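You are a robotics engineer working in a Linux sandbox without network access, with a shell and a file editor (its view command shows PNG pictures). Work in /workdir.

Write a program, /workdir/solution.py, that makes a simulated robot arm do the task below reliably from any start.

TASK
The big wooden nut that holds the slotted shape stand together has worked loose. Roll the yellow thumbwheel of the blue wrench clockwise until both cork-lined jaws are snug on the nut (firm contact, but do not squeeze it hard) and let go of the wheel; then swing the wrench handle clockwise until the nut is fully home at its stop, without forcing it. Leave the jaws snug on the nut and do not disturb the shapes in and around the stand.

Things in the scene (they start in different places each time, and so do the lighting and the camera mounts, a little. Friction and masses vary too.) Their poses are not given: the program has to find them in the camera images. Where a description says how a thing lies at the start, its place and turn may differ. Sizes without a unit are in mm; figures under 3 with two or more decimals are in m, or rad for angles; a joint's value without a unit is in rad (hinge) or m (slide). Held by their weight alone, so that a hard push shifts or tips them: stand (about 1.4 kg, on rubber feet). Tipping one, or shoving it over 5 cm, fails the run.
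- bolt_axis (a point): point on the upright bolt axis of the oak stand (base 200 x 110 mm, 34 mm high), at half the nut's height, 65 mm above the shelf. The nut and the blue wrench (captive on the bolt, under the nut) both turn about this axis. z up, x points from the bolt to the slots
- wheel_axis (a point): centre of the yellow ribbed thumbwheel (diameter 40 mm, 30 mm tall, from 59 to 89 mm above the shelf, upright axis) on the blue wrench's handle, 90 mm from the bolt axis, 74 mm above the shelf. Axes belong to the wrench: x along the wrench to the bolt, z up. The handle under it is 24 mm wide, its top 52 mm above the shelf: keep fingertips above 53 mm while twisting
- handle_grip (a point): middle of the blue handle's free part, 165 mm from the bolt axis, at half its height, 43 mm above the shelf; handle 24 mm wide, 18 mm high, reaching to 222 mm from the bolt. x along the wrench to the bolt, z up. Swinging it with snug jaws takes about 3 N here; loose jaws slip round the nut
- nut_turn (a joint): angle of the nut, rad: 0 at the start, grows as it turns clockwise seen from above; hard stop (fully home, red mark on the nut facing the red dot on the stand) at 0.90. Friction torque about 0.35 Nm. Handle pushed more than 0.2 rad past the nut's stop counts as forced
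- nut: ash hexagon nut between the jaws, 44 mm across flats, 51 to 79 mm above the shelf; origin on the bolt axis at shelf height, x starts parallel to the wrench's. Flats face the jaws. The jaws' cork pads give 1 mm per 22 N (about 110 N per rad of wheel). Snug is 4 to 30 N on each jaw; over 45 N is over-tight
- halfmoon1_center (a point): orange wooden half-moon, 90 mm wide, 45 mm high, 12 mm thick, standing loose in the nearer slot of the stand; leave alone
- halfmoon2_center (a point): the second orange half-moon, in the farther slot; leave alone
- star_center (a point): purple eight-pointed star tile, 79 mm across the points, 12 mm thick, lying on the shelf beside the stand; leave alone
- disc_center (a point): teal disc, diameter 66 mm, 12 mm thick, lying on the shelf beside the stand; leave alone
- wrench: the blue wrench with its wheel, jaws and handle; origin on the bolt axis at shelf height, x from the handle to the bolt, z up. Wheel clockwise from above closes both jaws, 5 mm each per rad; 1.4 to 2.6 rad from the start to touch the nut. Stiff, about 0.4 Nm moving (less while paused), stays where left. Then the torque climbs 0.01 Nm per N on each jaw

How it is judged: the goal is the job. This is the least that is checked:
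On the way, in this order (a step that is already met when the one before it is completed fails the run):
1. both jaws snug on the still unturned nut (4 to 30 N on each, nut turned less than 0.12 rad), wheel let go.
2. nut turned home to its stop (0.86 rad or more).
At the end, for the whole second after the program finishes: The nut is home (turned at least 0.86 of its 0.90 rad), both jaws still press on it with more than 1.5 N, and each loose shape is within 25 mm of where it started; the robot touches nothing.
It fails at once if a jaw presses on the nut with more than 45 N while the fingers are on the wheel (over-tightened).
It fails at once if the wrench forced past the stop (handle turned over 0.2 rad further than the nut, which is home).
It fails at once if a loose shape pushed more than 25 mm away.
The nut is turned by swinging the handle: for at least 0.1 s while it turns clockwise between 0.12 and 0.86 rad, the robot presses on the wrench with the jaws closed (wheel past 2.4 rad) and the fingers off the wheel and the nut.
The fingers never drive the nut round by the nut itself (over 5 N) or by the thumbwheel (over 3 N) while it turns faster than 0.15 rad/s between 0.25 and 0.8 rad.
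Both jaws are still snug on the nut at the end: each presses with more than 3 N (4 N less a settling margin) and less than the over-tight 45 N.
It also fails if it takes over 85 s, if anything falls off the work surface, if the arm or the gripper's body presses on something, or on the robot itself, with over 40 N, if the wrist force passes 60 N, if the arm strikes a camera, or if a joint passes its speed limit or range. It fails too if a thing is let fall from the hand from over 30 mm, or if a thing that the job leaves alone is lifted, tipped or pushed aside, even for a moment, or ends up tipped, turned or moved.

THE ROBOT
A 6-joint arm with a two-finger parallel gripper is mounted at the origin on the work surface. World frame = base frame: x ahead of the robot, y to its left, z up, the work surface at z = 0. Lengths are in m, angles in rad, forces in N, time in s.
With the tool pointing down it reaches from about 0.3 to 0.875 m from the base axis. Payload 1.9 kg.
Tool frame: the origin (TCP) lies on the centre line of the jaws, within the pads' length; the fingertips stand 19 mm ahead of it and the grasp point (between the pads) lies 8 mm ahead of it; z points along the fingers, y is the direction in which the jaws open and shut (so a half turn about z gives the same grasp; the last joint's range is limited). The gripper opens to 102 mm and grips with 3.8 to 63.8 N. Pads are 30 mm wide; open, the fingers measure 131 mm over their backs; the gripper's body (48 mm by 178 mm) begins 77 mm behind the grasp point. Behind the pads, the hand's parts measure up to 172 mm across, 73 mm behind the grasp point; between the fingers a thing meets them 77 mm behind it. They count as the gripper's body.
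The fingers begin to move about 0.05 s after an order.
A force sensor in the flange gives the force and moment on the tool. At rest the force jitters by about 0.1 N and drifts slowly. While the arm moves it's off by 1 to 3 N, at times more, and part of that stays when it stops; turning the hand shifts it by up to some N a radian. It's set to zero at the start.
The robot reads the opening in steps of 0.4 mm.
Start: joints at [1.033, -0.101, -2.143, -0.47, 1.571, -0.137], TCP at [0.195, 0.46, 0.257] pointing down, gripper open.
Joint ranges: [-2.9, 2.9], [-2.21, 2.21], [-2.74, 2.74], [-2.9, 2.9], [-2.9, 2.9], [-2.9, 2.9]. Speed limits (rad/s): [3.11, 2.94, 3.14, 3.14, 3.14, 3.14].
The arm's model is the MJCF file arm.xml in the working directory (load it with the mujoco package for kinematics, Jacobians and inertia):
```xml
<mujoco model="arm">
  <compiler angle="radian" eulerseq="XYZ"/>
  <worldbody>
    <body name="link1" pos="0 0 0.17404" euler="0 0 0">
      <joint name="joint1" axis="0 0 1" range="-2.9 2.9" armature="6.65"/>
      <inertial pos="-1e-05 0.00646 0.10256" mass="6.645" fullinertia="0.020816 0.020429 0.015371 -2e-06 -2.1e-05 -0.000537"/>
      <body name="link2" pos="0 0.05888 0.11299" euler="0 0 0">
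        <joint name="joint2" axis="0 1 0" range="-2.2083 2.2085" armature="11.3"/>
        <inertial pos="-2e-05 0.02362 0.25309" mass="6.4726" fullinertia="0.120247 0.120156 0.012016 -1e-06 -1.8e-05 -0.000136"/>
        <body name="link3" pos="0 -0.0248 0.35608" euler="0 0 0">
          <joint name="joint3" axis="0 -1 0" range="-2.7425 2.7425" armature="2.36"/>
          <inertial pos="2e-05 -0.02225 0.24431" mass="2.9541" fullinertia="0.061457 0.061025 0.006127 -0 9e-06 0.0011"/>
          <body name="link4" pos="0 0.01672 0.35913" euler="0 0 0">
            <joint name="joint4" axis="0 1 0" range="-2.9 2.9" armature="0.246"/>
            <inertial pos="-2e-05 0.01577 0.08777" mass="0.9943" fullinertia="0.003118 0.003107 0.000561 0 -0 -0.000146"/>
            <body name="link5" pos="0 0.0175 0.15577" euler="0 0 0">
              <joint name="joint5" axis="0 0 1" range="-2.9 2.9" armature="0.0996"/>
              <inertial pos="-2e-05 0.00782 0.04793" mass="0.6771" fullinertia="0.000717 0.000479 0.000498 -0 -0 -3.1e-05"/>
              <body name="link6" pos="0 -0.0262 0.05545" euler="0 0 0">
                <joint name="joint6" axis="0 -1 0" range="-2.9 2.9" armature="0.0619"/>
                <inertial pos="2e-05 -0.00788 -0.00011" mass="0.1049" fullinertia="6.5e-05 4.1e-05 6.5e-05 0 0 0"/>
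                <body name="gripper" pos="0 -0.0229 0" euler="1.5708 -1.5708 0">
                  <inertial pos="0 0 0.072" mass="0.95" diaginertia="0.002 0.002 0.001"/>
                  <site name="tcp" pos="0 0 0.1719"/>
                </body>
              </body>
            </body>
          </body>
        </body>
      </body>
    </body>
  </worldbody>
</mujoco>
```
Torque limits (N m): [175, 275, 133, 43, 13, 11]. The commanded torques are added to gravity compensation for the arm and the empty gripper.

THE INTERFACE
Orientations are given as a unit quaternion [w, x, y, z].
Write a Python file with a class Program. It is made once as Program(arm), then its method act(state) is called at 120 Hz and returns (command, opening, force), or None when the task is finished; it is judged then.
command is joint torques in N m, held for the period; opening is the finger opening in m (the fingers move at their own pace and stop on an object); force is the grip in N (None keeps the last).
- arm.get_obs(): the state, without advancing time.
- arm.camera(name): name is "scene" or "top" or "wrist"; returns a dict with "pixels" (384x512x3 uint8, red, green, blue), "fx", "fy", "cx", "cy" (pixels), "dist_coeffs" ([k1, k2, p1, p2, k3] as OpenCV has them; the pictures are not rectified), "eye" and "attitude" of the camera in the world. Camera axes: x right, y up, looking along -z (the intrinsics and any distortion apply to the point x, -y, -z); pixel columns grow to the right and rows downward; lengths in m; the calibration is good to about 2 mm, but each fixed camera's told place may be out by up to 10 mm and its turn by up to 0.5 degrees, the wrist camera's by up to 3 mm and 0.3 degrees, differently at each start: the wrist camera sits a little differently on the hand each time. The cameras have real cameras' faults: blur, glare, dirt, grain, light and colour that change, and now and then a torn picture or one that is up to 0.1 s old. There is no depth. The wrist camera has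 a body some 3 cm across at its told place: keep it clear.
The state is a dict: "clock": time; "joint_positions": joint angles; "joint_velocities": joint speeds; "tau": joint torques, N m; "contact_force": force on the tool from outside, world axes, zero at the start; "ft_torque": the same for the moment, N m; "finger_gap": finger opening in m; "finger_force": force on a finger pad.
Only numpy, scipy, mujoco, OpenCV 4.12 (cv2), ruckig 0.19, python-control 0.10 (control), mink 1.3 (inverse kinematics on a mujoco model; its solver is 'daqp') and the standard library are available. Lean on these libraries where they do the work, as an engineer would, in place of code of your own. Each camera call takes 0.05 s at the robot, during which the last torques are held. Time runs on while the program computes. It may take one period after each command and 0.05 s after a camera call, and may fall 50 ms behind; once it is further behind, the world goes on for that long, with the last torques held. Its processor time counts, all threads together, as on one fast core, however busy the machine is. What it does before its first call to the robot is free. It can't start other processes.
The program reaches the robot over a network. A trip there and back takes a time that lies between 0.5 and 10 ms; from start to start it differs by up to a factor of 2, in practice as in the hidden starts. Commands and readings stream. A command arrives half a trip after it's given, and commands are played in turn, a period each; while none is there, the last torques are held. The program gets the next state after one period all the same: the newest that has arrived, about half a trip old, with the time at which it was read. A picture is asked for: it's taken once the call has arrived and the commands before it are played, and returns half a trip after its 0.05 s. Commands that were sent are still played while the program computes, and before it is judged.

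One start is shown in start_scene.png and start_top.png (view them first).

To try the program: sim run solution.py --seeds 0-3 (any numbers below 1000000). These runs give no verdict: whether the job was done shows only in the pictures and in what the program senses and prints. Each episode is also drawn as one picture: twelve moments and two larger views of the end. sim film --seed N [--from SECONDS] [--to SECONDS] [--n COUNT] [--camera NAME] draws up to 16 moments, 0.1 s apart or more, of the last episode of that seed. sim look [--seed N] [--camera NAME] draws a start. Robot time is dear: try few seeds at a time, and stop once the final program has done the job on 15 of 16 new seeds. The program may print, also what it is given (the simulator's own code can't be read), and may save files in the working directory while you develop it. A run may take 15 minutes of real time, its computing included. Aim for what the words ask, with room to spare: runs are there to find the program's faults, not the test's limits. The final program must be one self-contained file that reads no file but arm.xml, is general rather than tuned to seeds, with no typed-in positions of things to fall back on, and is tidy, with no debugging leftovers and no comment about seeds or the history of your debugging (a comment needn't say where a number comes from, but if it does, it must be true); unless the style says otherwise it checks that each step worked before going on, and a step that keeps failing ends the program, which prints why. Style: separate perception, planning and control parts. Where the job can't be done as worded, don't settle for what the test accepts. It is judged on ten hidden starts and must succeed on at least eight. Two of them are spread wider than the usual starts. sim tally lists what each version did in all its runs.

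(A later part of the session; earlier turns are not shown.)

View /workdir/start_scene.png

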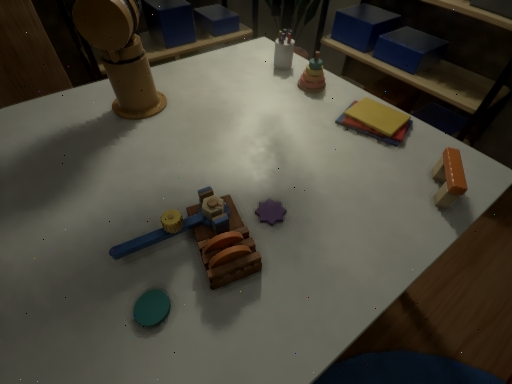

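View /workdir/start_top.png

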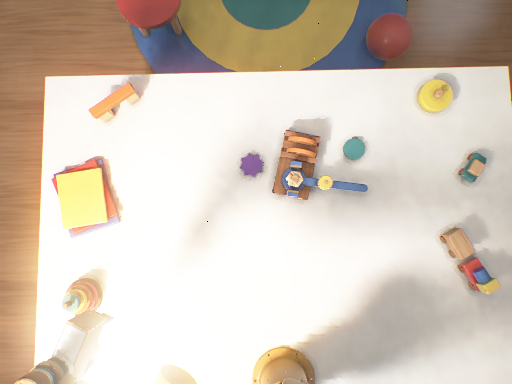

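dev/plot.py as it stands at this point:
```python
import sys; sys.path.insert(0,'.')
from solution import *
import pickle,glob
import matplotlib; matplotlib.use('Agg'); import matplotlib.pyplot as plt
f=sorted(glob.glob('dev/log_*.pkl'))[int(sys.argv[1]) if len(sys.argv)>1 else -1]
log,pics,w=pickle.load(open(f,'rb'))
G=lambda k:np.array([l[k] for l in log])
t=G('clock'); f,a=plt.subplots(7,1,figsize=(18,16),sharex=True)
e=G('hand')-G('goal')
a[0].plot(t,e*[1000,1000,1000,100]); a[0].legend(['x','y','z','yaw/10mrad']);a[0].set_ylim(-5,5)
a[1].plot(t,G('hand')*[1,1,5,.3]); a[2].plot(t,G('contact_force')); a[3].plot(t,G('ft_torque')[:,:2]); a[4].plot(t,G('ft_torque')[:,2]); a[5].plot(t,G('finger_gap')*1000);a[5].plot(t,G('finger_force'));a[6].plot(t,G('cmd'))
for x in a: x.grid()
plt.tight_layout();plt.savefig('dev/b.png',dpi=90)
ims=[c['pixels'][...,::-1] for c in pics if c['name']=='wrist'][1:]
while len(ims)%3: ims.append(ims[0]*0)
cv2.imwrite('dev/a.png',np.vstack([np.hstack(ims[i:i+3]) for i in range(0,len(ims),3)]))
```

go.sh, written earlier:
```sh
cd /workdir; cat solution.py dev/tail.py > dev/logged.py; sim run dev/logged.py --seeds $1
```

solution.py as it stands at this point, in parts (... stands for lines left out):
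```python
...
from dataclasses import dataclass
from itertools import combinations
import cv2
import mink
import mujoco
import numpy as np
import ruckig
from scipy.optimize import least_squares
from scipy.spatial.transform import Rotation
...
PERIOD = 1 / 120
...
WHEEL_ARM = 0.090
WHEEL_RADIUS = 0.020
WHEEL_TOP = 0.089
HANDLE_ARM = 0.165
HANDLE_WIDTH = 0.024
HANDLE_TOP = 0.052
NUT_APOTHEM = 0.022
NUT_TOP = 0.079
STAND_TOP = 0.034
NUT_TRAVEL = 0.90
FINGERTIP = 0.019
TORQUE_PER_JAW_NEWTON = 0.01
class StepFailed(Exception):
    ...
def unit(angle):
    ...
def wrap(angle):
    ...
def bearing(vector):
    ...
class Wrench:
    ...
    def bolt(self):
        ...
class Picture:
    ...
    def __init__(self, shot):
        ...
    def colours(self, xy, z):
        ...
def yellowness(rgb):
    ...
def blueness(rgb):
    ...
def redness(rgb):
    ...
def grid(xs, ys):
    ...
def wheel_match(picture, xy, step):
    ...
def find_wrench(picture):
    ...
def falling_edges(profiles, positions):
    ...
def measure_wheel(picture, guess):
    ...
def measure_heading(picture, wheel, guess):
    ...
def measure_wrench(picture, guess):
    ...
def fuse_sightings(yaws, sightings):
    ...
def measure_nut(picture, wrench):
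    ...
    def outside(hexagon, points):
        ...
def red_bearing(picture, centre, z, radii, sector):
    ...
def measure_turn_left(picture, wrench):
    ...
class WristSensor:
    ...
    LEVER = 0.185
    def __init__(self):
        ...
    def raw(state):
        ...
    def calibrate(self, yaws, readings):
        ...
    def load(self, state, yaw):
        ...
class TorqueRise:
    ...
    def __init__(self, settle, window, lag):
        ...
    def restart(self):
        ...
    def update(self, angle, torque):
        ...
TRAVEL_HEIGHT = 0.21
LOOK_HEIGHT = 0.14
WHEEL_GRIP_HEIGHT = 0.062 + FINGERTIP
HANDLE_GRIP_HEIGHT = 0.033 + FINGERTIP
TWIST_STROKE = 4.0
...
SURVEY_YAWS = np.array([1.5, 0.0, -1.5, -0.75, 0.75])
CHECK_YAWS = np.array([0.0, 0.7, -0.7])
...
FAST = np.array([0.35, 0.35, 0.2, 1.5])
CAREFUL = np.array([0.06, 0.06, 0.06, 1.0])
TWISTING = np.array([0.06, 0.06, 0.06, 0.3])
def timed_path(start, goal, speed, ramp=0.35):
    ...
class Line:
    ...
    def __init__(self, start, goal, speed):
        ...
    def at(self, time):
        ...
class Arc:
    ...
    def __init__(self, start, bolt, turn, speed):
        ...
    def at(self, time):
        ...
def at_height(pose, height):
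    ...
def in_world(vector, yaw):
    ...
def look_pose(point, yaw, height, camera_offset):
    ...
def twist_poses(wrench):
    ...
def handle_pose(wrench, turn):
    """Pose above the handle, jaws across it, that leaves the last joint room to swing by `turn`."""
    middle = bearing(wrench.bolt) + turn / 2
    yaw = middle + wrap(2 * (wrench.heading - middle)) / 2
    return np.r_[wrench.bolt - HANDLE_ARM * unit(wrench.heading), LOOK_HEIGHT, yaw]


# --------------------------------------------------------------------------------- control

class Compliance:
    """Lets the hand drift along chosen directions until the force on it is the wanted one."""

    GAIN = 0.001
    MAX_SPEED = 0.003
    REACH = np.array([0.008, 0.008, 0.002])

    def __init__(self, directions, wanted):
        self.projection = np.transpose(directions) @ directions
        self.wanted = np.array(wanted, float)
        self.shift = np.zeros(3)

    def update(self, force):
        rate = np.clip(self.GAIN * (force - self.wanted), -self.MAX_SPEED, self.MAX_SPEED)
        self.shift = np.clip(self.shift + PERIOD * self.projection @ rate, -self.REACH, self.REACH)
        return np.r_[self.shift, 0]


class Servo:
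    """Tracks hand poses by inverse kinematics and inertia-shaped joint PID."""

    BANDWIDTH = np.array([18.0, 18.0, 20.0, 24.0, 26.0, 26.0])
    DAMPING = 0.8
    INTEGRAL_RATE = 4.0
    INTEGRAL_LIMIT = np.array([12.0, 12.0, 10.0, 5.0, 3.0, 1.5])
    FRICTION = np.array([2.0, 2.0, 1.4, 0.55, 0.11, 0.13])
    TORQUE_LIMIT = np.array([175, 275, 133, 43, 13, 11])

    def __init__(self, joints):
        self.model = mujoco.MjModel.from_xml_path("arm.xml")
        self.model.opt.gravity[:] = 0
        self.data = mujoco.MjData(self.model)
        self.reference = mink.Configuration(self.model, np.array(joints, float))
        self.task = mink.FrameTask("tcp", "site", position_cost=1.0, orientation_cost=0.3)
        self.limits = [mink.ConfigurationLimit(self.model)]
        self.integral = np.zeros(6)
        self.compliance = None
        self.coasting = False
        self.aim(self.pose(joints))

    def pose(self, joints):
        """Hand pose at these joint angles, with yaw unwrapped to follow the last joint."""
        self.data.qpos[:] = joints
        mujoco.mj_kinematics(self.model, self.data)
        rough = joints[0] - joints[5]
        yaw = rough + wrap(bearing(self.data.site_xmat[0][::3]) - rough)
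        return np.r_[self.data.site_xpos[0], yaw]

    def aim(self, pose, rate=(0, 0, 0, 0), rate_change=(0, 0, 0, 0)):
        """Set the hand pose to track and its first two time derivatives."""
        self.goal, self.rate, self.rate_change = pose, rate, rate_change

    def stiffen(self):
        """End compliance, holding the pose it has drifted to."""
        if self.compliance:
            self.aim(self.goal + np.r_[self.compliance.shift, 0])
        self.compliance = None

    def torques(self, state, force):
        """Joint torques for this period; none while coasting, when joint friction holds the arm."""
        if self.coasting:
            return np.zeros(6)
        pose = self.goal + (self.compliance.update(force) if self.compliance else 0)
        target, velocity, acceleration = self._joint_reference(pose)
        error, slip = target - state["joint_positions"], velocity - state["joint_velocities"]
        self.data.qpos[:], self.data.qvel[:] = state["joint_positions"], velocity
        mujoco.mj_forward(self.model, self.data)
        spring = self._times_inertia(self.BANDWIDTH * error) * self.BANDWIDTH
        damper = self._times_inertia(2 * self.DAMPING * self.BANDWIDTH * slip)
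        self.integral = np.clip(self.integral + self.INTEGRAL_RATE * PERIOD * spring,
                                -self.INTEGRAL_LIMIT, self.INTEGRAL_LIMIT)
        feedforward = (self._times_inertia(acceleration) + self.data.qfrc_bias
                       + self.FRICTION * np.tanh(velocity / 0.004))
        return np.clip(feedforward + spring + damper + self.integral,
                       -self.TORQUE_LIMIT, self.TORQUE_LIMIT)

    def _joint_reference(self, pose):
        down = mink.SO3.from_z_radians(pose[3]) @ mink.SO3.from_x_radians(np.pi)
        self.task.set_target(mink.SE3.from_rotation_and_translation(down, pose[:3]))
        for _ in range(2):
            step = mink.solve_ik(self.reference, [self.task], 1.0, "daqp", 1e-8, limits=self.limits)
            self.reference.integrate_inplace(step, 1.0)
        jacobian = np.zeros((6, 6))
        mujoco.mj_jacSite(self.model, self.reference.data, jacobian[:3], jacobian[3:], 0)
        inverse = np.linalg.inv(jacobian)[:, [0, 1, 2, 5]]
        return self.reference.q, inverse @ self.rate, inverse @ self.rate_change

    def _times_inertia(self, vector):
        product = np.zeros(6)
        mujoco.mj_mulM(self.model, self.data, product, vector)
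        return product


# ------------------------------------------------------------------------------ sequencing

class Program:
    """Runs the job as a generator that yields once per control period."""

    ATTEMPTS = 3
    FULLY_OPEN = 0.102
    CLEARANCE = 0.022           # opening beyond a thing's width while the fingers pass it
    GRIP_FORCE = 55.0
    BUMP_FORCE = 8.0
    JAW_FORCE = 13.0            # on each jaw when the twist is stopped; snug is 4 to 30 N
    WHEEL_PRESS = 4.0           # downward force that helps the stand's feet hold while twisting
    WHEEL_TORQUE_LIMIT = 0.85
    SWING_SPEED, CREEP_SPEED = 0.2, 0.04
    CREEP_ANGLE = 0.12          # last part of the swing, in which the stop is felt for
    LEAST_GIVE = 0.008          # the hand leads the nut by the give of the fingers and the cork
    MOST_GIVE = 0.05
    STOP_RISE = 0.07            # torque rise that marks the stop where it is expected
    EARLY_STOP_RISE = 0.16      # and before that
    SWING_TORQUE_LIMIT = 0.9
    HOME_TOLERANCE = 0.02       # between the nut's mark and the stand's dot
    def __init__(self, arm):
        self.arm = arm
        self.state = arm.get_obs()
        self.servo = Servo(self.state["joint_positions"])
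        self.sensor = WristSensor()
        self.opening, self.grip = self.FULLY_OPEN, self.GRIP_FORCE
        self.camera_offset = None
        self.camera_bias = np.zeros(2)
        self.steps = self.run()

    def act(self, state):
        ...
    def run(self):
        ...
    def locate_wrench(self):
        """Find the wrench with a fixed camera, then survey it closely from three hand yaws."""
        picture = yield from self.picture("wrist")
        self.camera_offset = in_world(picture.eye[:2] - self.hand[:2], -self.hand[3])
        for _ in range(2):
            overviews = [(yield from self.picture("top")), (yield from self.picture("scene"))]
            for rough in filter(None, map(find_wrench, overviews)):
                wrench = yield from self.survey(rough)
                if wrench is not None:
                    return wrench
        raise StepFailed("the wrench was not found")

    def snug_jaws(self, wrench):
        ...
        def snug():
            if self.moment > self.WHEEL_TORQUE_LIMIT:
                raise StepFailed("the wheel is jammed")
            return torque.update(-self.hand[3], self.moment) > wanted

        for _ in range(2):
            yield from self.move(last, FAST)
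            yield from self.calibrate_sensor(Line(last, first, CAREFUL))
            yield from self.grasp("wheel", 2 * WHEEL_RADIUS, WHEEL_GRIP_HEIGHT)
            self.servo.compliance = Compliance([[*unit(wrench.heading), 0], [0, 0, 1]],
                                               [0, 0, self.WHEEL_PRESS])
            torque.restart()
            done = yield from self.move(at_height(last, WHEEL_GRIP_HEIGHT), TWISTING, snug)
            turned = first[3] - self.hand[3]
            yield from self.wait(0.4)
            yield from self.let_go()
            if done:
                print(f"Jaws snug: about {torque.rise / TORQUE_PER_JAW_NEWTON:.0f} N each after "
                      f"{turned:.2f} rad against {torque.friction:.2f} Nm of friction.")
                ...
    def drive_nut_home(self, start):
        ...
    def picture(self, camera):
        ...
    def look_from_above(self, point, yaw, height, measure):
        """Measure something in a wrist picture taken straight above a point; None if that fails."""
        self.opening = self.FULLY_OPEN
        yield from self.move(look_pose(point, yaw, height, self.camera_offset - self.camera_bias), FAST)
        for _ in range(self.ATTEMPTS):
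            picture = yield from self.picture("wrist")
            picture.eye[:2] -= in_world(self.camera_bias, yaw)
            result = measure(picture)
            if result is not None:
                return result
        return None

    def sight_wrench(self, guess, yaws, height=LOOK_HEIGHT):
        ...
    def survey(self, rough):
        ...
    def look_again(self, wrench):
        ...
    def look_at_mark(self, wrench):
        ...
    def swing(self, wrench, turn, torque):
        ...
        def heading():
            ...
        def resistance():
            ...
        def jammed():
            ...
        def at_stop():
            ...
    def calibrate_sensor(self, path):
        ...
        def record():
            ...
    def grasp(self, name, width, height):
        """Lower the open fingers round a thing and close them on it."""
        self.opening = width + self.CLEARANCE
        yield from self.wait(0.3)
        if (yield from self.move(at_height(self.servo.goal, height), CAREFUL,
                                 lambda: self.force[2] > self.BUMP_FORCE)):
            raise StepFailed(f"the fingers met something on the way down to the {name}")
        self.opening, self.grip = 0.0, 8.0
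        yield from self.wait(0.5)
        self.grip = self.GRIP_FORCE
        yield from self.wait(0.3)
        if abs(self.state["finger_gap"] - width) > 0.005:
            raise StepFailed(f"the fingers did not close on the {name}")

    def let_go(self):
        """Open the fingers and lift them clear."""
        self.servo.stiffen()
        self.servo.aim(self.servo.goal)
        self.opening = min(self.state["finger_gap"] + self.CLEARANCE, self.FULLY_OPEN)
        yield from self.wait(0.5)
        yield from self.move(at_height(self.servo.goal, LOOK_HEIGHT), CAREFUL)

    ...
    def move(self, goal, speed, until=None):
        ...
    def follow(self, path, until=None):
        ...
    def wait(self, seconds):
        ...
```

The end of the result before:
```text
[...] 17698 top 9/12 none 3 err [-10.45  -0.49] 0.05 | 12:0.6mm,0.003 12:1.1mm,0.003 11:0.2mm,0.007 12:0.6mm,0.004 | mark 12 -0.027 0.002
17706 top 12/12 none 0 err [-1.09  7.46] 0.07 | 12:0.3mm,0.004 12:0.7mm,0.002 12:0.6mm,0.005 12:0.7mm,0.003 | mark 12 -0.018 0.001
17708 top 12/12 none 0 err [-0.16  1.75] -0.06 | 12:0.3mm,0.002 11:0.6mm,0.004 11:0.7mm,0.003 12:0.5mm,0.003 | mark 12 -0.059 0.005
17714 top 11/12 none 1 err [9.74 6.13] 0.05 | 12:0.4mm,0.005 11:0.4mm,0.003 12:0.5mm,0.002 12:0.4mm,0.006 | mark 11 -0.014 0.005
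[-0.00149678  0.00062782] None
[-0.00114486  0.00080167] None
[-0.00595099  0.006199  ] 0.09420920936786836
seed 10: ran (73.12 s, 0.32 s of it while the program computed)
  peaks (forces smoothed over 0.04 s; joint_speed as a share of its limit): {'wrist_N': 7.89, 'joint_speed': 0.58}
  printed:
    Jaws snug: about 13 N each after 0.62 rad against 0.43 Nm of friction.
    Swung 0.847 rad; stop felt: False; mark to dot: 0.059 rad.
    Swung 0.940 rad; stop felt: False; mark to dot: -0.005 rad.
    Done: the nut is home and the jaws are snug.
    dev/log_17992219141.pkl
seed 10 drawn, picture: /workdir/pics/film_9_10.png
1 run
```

```bash
cd /workdir; python - <<'EOF'
s=open('solution.py').read()
def rep(a,b):
    global s
    assert s.count(a)==1,a
    s=s.replace(a,b)
rep("            turned = first[3] - self.hand[3]\n","")
rep('''each after "
                      f"{turned:.2f} rad against {torque.friction:.2f} Nm of friction.")''','''each, "
                      f"over {torque.friction:.2f} Nm of wheel friction.")''')
rep('''        self.camera_offset = None
''','''        self.hand = self.servo.goal
        self.force, self.moment = np.zeros(3), 0.0
        self.camera_offset = None
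''')
rep('''        picture = yield from self.picture("wrist")
        self.camera_offset''','''        picture = yield from self.picture("wrist")
        self.camera_offset''')
rep('''        """End compliance, holding the pose it has drifted to."""
        if self.compliance:
            self.aim(self.goal + np.r_[self.compliance.shift, 0])
''','''        """Stop and end compliance, holding the pose the hand has drifted to."""
        self.aim(self.goal + (np.r_[self.compliance.shift, 0] if self.compliance else 0))
''')
rep('''        self.servo.stiffen()
        self.servo.aim(self.servo.goal)
''','''        self.servo.stiffen()
''')
rep('''        self.opening, self.grip = 0.0, 8.0
''','''        self.opening, self.grip = 0.0, self.TOUCH_FORCE
''')
rep('''    GRIP_FORCE = 55.0
''','''    TOUCH_FORCE, GRIP_FORCE = 8.0, 55.0
''')
open('solution.py','w').write(s)
EOF
sed -n '1,60p;455,700p' solution.py; awk 'length>105' solution.py; python -m pyflakes solution.py 2>&1 | head
```

```bash
cd /workdir; sim run solution.py --seeds 100-103
```

```text
"""Snug an adjustable wrench on a nut with its thumbwheel, then swing the nut home.

Parts: perception (pictures and wrist force -> estimates), planning (estimates -> hand
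poses and paths), control (paths -> joint torques) and Program, which sequences them.

A hand pose is [x, y, z, yaw] of the TCP with the fingers pointing down; yaw is the
direction of the tool's x axis, the side the wrist camera is on. Clockwise is negative yaw.
"""
from dataclasses import dataclass
from itertools import combinations

import cv2
import mink
import mujoco
import numpy as np
import ruckig
from scipy.optimize import least_squares
from scipy.spatial.transform import Rotation

cv2.setNumThreads(1)

PERIOD = 1 / 120

# Dimensions of the job, in m and rad.
WHEEL_ARM = 0.090
WHEEL_RADIUS = 0.020
WHEEL_TOP = 0.089
HANDLE_ARM = 0.165
HANDLE_WIDTH = 0.024
HANDLE_TOP = 0.052
NUT_APOTHEM = 0.022
NUT_TOP = 0.079
STAND_TOP = 0.034
NUT_TRAVEL = 0.90
FINGERTIP = 0.019
TORQUE_PER_JAW_NEWTON = 0.01


class StepFailed(Exception):
    """A step of the job did not work."""


def unit(angle):
    return np.stack([np.cos(angle), np.sin(angle)], axis=-1)


def wrap(angle):
    return (angle + np.pi) % (2 * np.pi) - np.pi


def bearing(vector):
    return np.arctan2(vector[1], vector[0])


# ------------------------------------------------------------------------------ perception

@dataclass
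class Wrench:
    """Where the wrench lies: its wheel's centre and the direction from there to the bolt."""
    wheel: np.ndarray

    def aim(self, pose, rate=(0, 0, 0, 0), rate_change=(0, 0, 0, 0)):
        """Set the hand pose to track and its first two time derivatives."""
        self.goal, self.rate, self.rate_change = pose, rate, rate_change

    def stiffen(self):
        """Stop and end compliance, holding the pose the hand has drifted to."""
        self.aim(self.goal + (np.r_[self.compliance.shift, 0] if self.compliance else 0))
        self.compliance = None

    def torques(self, state, force):
        """Joint torques for this period; none while coasting, when joint friction holds the arm."""
        if self.coasting:
            return np.zeros(6)
        pose = self.goal + (self.compliance.update(force) if self.compliance else 0)
        target, velocity, acceleration = self._joint_reference(pose)
        error, slip = target - state["joint_positions"], velocity - state["joint_velocities"]
        self.data.qpos[:], self.data.qvel[:] = state["joint_positions"], velocity
        mujoco.mj_forward(self.model, self.data)
        spring = self._times_inertia(self.BANDWIDTH * error) * self.BANDWIDTH
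        damper = self._times_inertia(2 * self.DAMPING * self.BANDWIDTH * slip)
        self.integral = np.clip(self.integral + self.INTEGRAL_RATE * PERIOD * spring,
                                -self.INTEGRAL_LIMIT, self.INTEGRAL_LIMIT)
        feedforward = (self._times_inertia(acceleration) + self.data.qfrc_bias
                       + self.FRICTION * np.tanh(velocity / 0.004))
        return np.clip(feedforward + spring + damper + self.integral,
                       -self.TORQUE_LIMIT, self.TORQUE_LIMIT)

    def _joint_reference(self, pose):
        down = mink.SO3.from_z_radians(pose[3]) @ mink.SO3.from_x_radians(np.pi)
        self.task.set_target(mink.SE3.from_rotation_and_translation(down, pose[:3]))
        for _ in range(2):
            step = mink.solve_ik(self.reference, [self.task], 1.0, "daqp", 1e-8, limits=self.limits)
            self.reference.integrate_inplace(step, 1.0)
        jacobian = np.zeros((6, 6))
        mujoco.mj_jacSite(self.model, self.reference.data, jacobian[:3], jacobian[3:], 0)
        inverse = np.linalg.inv(jacobian)[:, [0, 1, 2, 5]]
        return self.reference.q, inverse @ self.rate, inverse @ self.rate_change

    def _times_inertia(self, vector):
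        product = np.zeros(6)
        mujoco.mj_mulM(self.model, self.data, product, vector)
        return product


# ------------------------------------------------------------------------------ sequencing

class Program:
    """Runs the job as a generator that yields once per control period."""

    ATTEMPTS = 3
    FULLY_OPEN = 0.102
    CLEARANCE = 0.022           # opening beyond a thing's width while the fingers pass it
    TOUCH_FORCE, GRIP_FORCE = 8.0, 55.0
    BUMP_FORCE = 8.0
    JAW_FORCE = 13.0            # on each jaw when the twist is stopped; snug is 4 to 30 N
    WHEEL_PRESS = 4.0           # downward force that helps the stand's feet hold while twisting
    WHEEL_TORQUE_LIMIT = 0.85
    SWING_SPEED, CREEP_SPEED = 0.2, 0.04
    CREEP_ANGLE = 0.12          # last part of the swing, in which the stop is felt for
    LEAST_GIVE = 0.008          # the hand leads the nut by the give of the fingers and the cork
    MOST_GIVE = 0.05
    STOP_RISE = 0.07            # torque rise that marks the stop where it is expected
    EARLY_STOP_RISE = 0.16      # and before that
    SWING_TORQUE_LIMIT = 0.9
    HOME_TOLERANCE = 0.02       # between the nut's mark and the stand's dot

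    def __init__(self, arm):
        self.arm = arm
        self.state = arm.get_obs()
        self.servo = Servo(self.state["joint_positions"])
        self.sensor = WristSensor()
        self.opening, self.grip = self.FULLY_OPEN, self.GRIP_FORCE
        self.hand = self.servo.goal
        self.force, self.moment = np.zeros(3), 0.0
        self.camera_offset = None
        self.camera_bias = np.zeros(2)
        self.steps = self.run()

    def act(self, state):
        self.state = state
        self.hand = self.servo.pose(state["joint_positions"])
        self.force, self.moment = self.sensor.load(state, self.hand[3])
        try:
            next(self.steps)
        except StopIteration:
            return None
        return self.servo.torques(state, self.force), self.opening, self.grip

    def run(self):
        try:
            wrench = yield from self.locate_wrench()
            yield from self.snug_jaws(wrench)
            yield from self.drive_nut_home(wrench)
            print("Done: the nut is home and the jaws are snug.")
        except StepFailed as reason:
            print(f"Giving up: {reason}.")
            if self.hand[2] < LOOK_HEIGHT - 0.005:
                yield from self.let_go()
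        yield from self.wait(0.3)

    # The three steps of the job.

    def locate_wrench(self):
        """Find the wrench with a fixed camera, then survey it closely from three hand yaws."""
        picture = yield from self.picture("wrist")
        self.camera_offset = in_world(picture.eye[:2] - self.hand[:2], -self.hand[3])
        for _ in range(2):
            overviews = [(yield from self.picture("top")), (yield from self.picture("scene"))]
            for rough in filter(None, map(find_wrench, overviews)):
                wrench = yield from self.survey(rough)
                if wrench is not None:
                    return wrench
        raise StepFailed("the wrench was not found")

    def snug_jaws(self, wrench):
        """Roll the wheel clockwise until its torque has climbed by the snug amount; let go."""
        first, last = twist_poses(wrench)
        wanted = self.JAW_FORCE * TORQUE_PER_JAW_NEWTON
        torque = TorqueRise(settle=0.4, window=0.4, lag=0.4)

        def snug():
            if self.moment > self.WHEEL_TORQUE_LIMIT:
                raise StepFailed("the wheel is jammed")
            return torque.update(-self.hand[3], self.moment) > wanted

        for _ in range(2):
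            yield from self.move(last, FAST)
            yield from self.calibrate_sensor(Line(last, first, CAREFUL))
            yield from self.grasp("wheel", 2 * WHEEL_RADIUS, WHEEL_GRIP_HEIGHT)
            self.servo.compliance = Compliance([[*unit(wrench.heading), 0], [0, 0, 1]],
                                               [0, 0, self.WHEEL_PRESS])
            torque.restart()
            done = yield from self.move(at_height(last, WHEEL_GRIP_HEIGHT), TWISTING, snug)
            yield from self.wait(0.4)
            yield from self.let_go()
            if done:
                print(f"Jaws snug: about {torque.rise / TORQUE_PER_JAW_NEWTON:.0f} N each, "
                      f"over {torque.friction:.2f} Nm of wheel friction.")
                return
        raise StepFailed("the jaws never closed on the nut")

    def drive_nut_home(self, start):
        """Swing the handle to the nut's stop and check that the red mark faces the red dot."""
        wrench = yield from self.look_again(start)
        turned = wrap(start.heading - wrench.heading)
        if abs(turned) > 0.1:
            raise StepFailed(f"the wrench turned {turned:.2f} rad while its jaws were closed")
        turn_left = NUT_TRAVEL - turned
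        torque = TorqueRise(settle=0.02, window=0.025, lag=0.02)
        for _ in range(self.ATTEMPTS):
            wrench, felt = yield from self.swing(wrench, turn_left, torque)
            turn_left = yield from self.look_at_mark(wrench)
            print(f"Swung {wrap(start.heading - wrench.heading):.3f} rad; stop felt: {felt}; "
                  f"mark to dot: {'not seen' if turn_left is None else f'{turn_left:.3f} rad'}.")
            if turn_left is None:
                if felt:
                    return
                raise StepFailed("the nut's stop was neither felt nor seen")
            if turn_left < self.HOME_TOLERANCE:
                return
            turn_left = min(turn_left, self.CREEP_ANGLE)
            wrench = yield from self.look_again(wrench)
        raise StepFailed("the nut does not reach its stop")

    # Looking.

    def picture(self, camera):
        """Take a picture once the arm has been still for longer than a picture can be old."""
        yield from self.wait(0.3)
        self.servo.coasting = True
        yield
        shot = self.arm.camera(camera)
        self.servo.coasting = False
        return Picture(shot)

    def look_from_above(self, point, yaw, height, measure):
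        """Measure something in a wrist picture taken straight above a point; None if that fails."""
        self.opening = self.FULLY_OPEN
        yield from self.move(look_pose(point, yaw, height, self.camera_offset - self.camera_bias), FAST)
        for _ in range(self.ATTEMPTS):
            picture = yield from self.picture("wrist")
            picture.eye[:2] -= in_world(self.camera_bias, yaw)
            result = measure(picture)
            if result is not None:
                return result
        return None

    def sight_wrench(self, guess, yaws, height=LOOK_HEIGHT):
        """The wrench as seen from the first of these hand yaws that shows it, or None."""
        for yaw in yaws:
            sighting = yield from self.look_from_above(
                guess.wheel, yaw, height, lambda picture: measure_wrench(picture, guess))
            if sighting is not None:
                return sighting
        return None

    def survey(self, rough):
        """Measure the wrench and the wrist camera's bias; None if the views fail or disagree.

        The hand stays high until the wrist camera has confirmed that the wrench is below it.
        """
        view_yaws = bearing(rough.wheel) + SURVEY_YAWS
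        yield from self.move(at_height(self.servo.goal, max(self.hand[2], TRAVEL_HEIGHT)), FAST)
        wrench = yield from self.sight_wrench(rough, view_yaws[:2], TRAVEL_HEIGHT)
        if wrench is None:
            return None
        yaws, sightings = [], []
        for yaw in view_yaws:
            sighting = yield from self.sight_wrench(wrench, [yaw])
            if sighting is not None:
                yaws.append(yaw)
                sightings.append(sighting)
                fused = fuse_sightings(yaws, sightings)
                if fused is not None:
                    wrench, self.camera_bias = fused
                    return wrench
        return None

    def look_again(self, wrench):
        """Measure the wrench after it has been handled."""
        sighting = yield from self.sight_wrench(wrench, bearing(wrench.wheel) + CHECK_YAWS)
        if sighting is None:
            raise StepFailed("the wrench is no longer seen where it was left")
        return sighting

    def look_at_mark(self, wrench):
        """How far the nut still has to turn; None if its mark or the dot cannot be made out.

        A nut that looks short of home is looked at from other sides and the least reading counts.
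        """
        readings = []
        for yaw in bearing(wrench.bolt) + CHECK_YAWS:
            reading = yield from self.look_from_above(
                wrench.bolt, yaw, LOOK_HEIGHT, lambda picture: measure_turn_left(picture, wrench))
            if reading is not None:
                readings.append(reading)
                if reading < self.HOME_TOLERANCE:
                    break
        return min(readings, default=None)

    # Handling.

    def swing(self, wrench, turn, torque):
        """Swing the handle by about `turn`; returns the wrench's new pose and if the stop was felt.
```

```text
seed 100: ran (46.03 s)
  peaks (forces smoothed over 0.04 s; joint_speed as a share of its limit): {'wrist_N': 8.23, 'joint_speed': 0.57}
  printed:
    Jaws snug: about 13 N each, over 0.40 Nm of wheel friction.
    Swung 0.927 rad; stop felt: True; mark to dot: -0.004 rad.
    Done: the nut is home and the jaws are snug.
seed 101: ran (48.61 s)
  peaks (forces smoothed over 0.04 s; joint_speed as a share of its limit): {'wrist_N': 7.76, 'joint_speed': 0.55}
  printed:
    Jaws snug: about 13 N each, over 0.38 Nm of wheel friction.
    Swung 0.928 rad; stop felt: True; mark to dot: -0.015 rad.
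    Done: the nut is home and the jaws are snug.
seed 102: ran (77.04 s)
  peaks (forces smoothed over 0.04 s; joint_speed as a share of its limit): {'wrist_N': 7.37, 'joint_speed': 0.61}
  printed:
    Jaws snug: about 13 N each, over 0.40 Nm of wheel friction.
    Swung 0.810 rad; stop felt: True; mark to dot: 0.111 rad.
    Swung 0.819 rad; stop felt: True; mark to dot: 0.109 rad.
    Swung 0.830 rad; stop felt: True; mark to dot: 0.108 rad.
    Giving up: the nut does not reach its stop.
seed 103: ran (50.98 s)
  peaks (forces smoothed over 0.04 s; joint_speed as a share of its limit): {'wrist_N': 7.58, 'joint_speed': 0.6}
  printed:
    Jaws snug: about 13 N each, over 0.40 Nm of wheel friction.
    Swung 0.926 rad; stop felt: True; mark to dot: -0.007 rad.
    Done: the nut is home and the jaws are snug.
seed 100 drawn, picture: /workdir/pics/film_13_100.png
seed 101 drawn, picture: /workdir/pics/film_13_101.png
seed 102 drawn, picture: /workdir/pics/film_13_102.png
seed 103 drawn, picture: /workdir/pics/film_13_103.png
4 run
```

View /workdir/pics/film_13_102.png

```bash
cd /workdir; bash dev/go.sh 102; python dev/z.py 1; cp dev/b.png dev/c.png; cp dev/a.png dev/d.png; python dev/plot.py
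```

View /workdir/dev/c.png

View /workdir/dev/b.png

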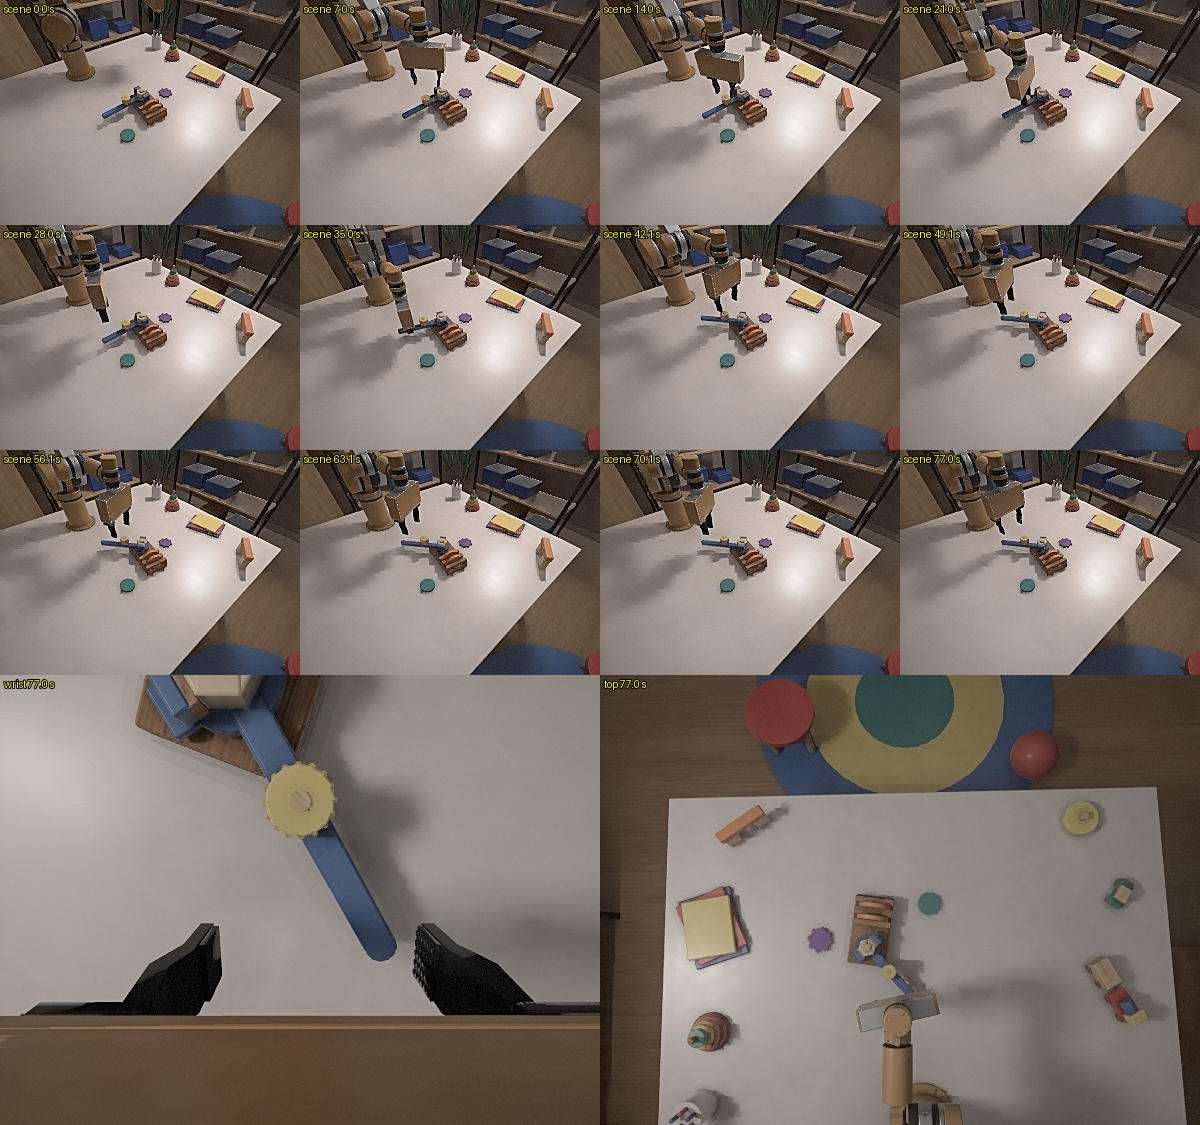

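```text
seed 102: ran (77.43 s, 0.38 s of it while the program computed)
  peaks (forces smoothed over 0.04 s; joint_speed as a share of its limit): {'wrist_N': 7.37, 'joint_speed': 0.61}
  printed:
    Jaws snug: about 13 N each, over 0.40 Nm of wheel friction.
    Swung 0.810 rad; stop felt: True; mark to dot: 0.111 rad.
    Swung 0.819 rad; stop felt: True; mark to dot: 0.109 rad.
    Swung 0.830 rad; stop felt: True; mark to dot: 0.108 rad.
    Giving up: the nut does not reach its stop.
    dev/log_17992220364.pkl
seed 102 drawn, picture: /workdir/pics/film_14_102.png
1 run
dev/log_17992220364.pkl bolt [0.4773 0.1406] head 1.54 bias [ 1.073  -0.4852] after twist dbolt [-0.0131 -0.0368] dhead -0.0001 end None pics 20
```

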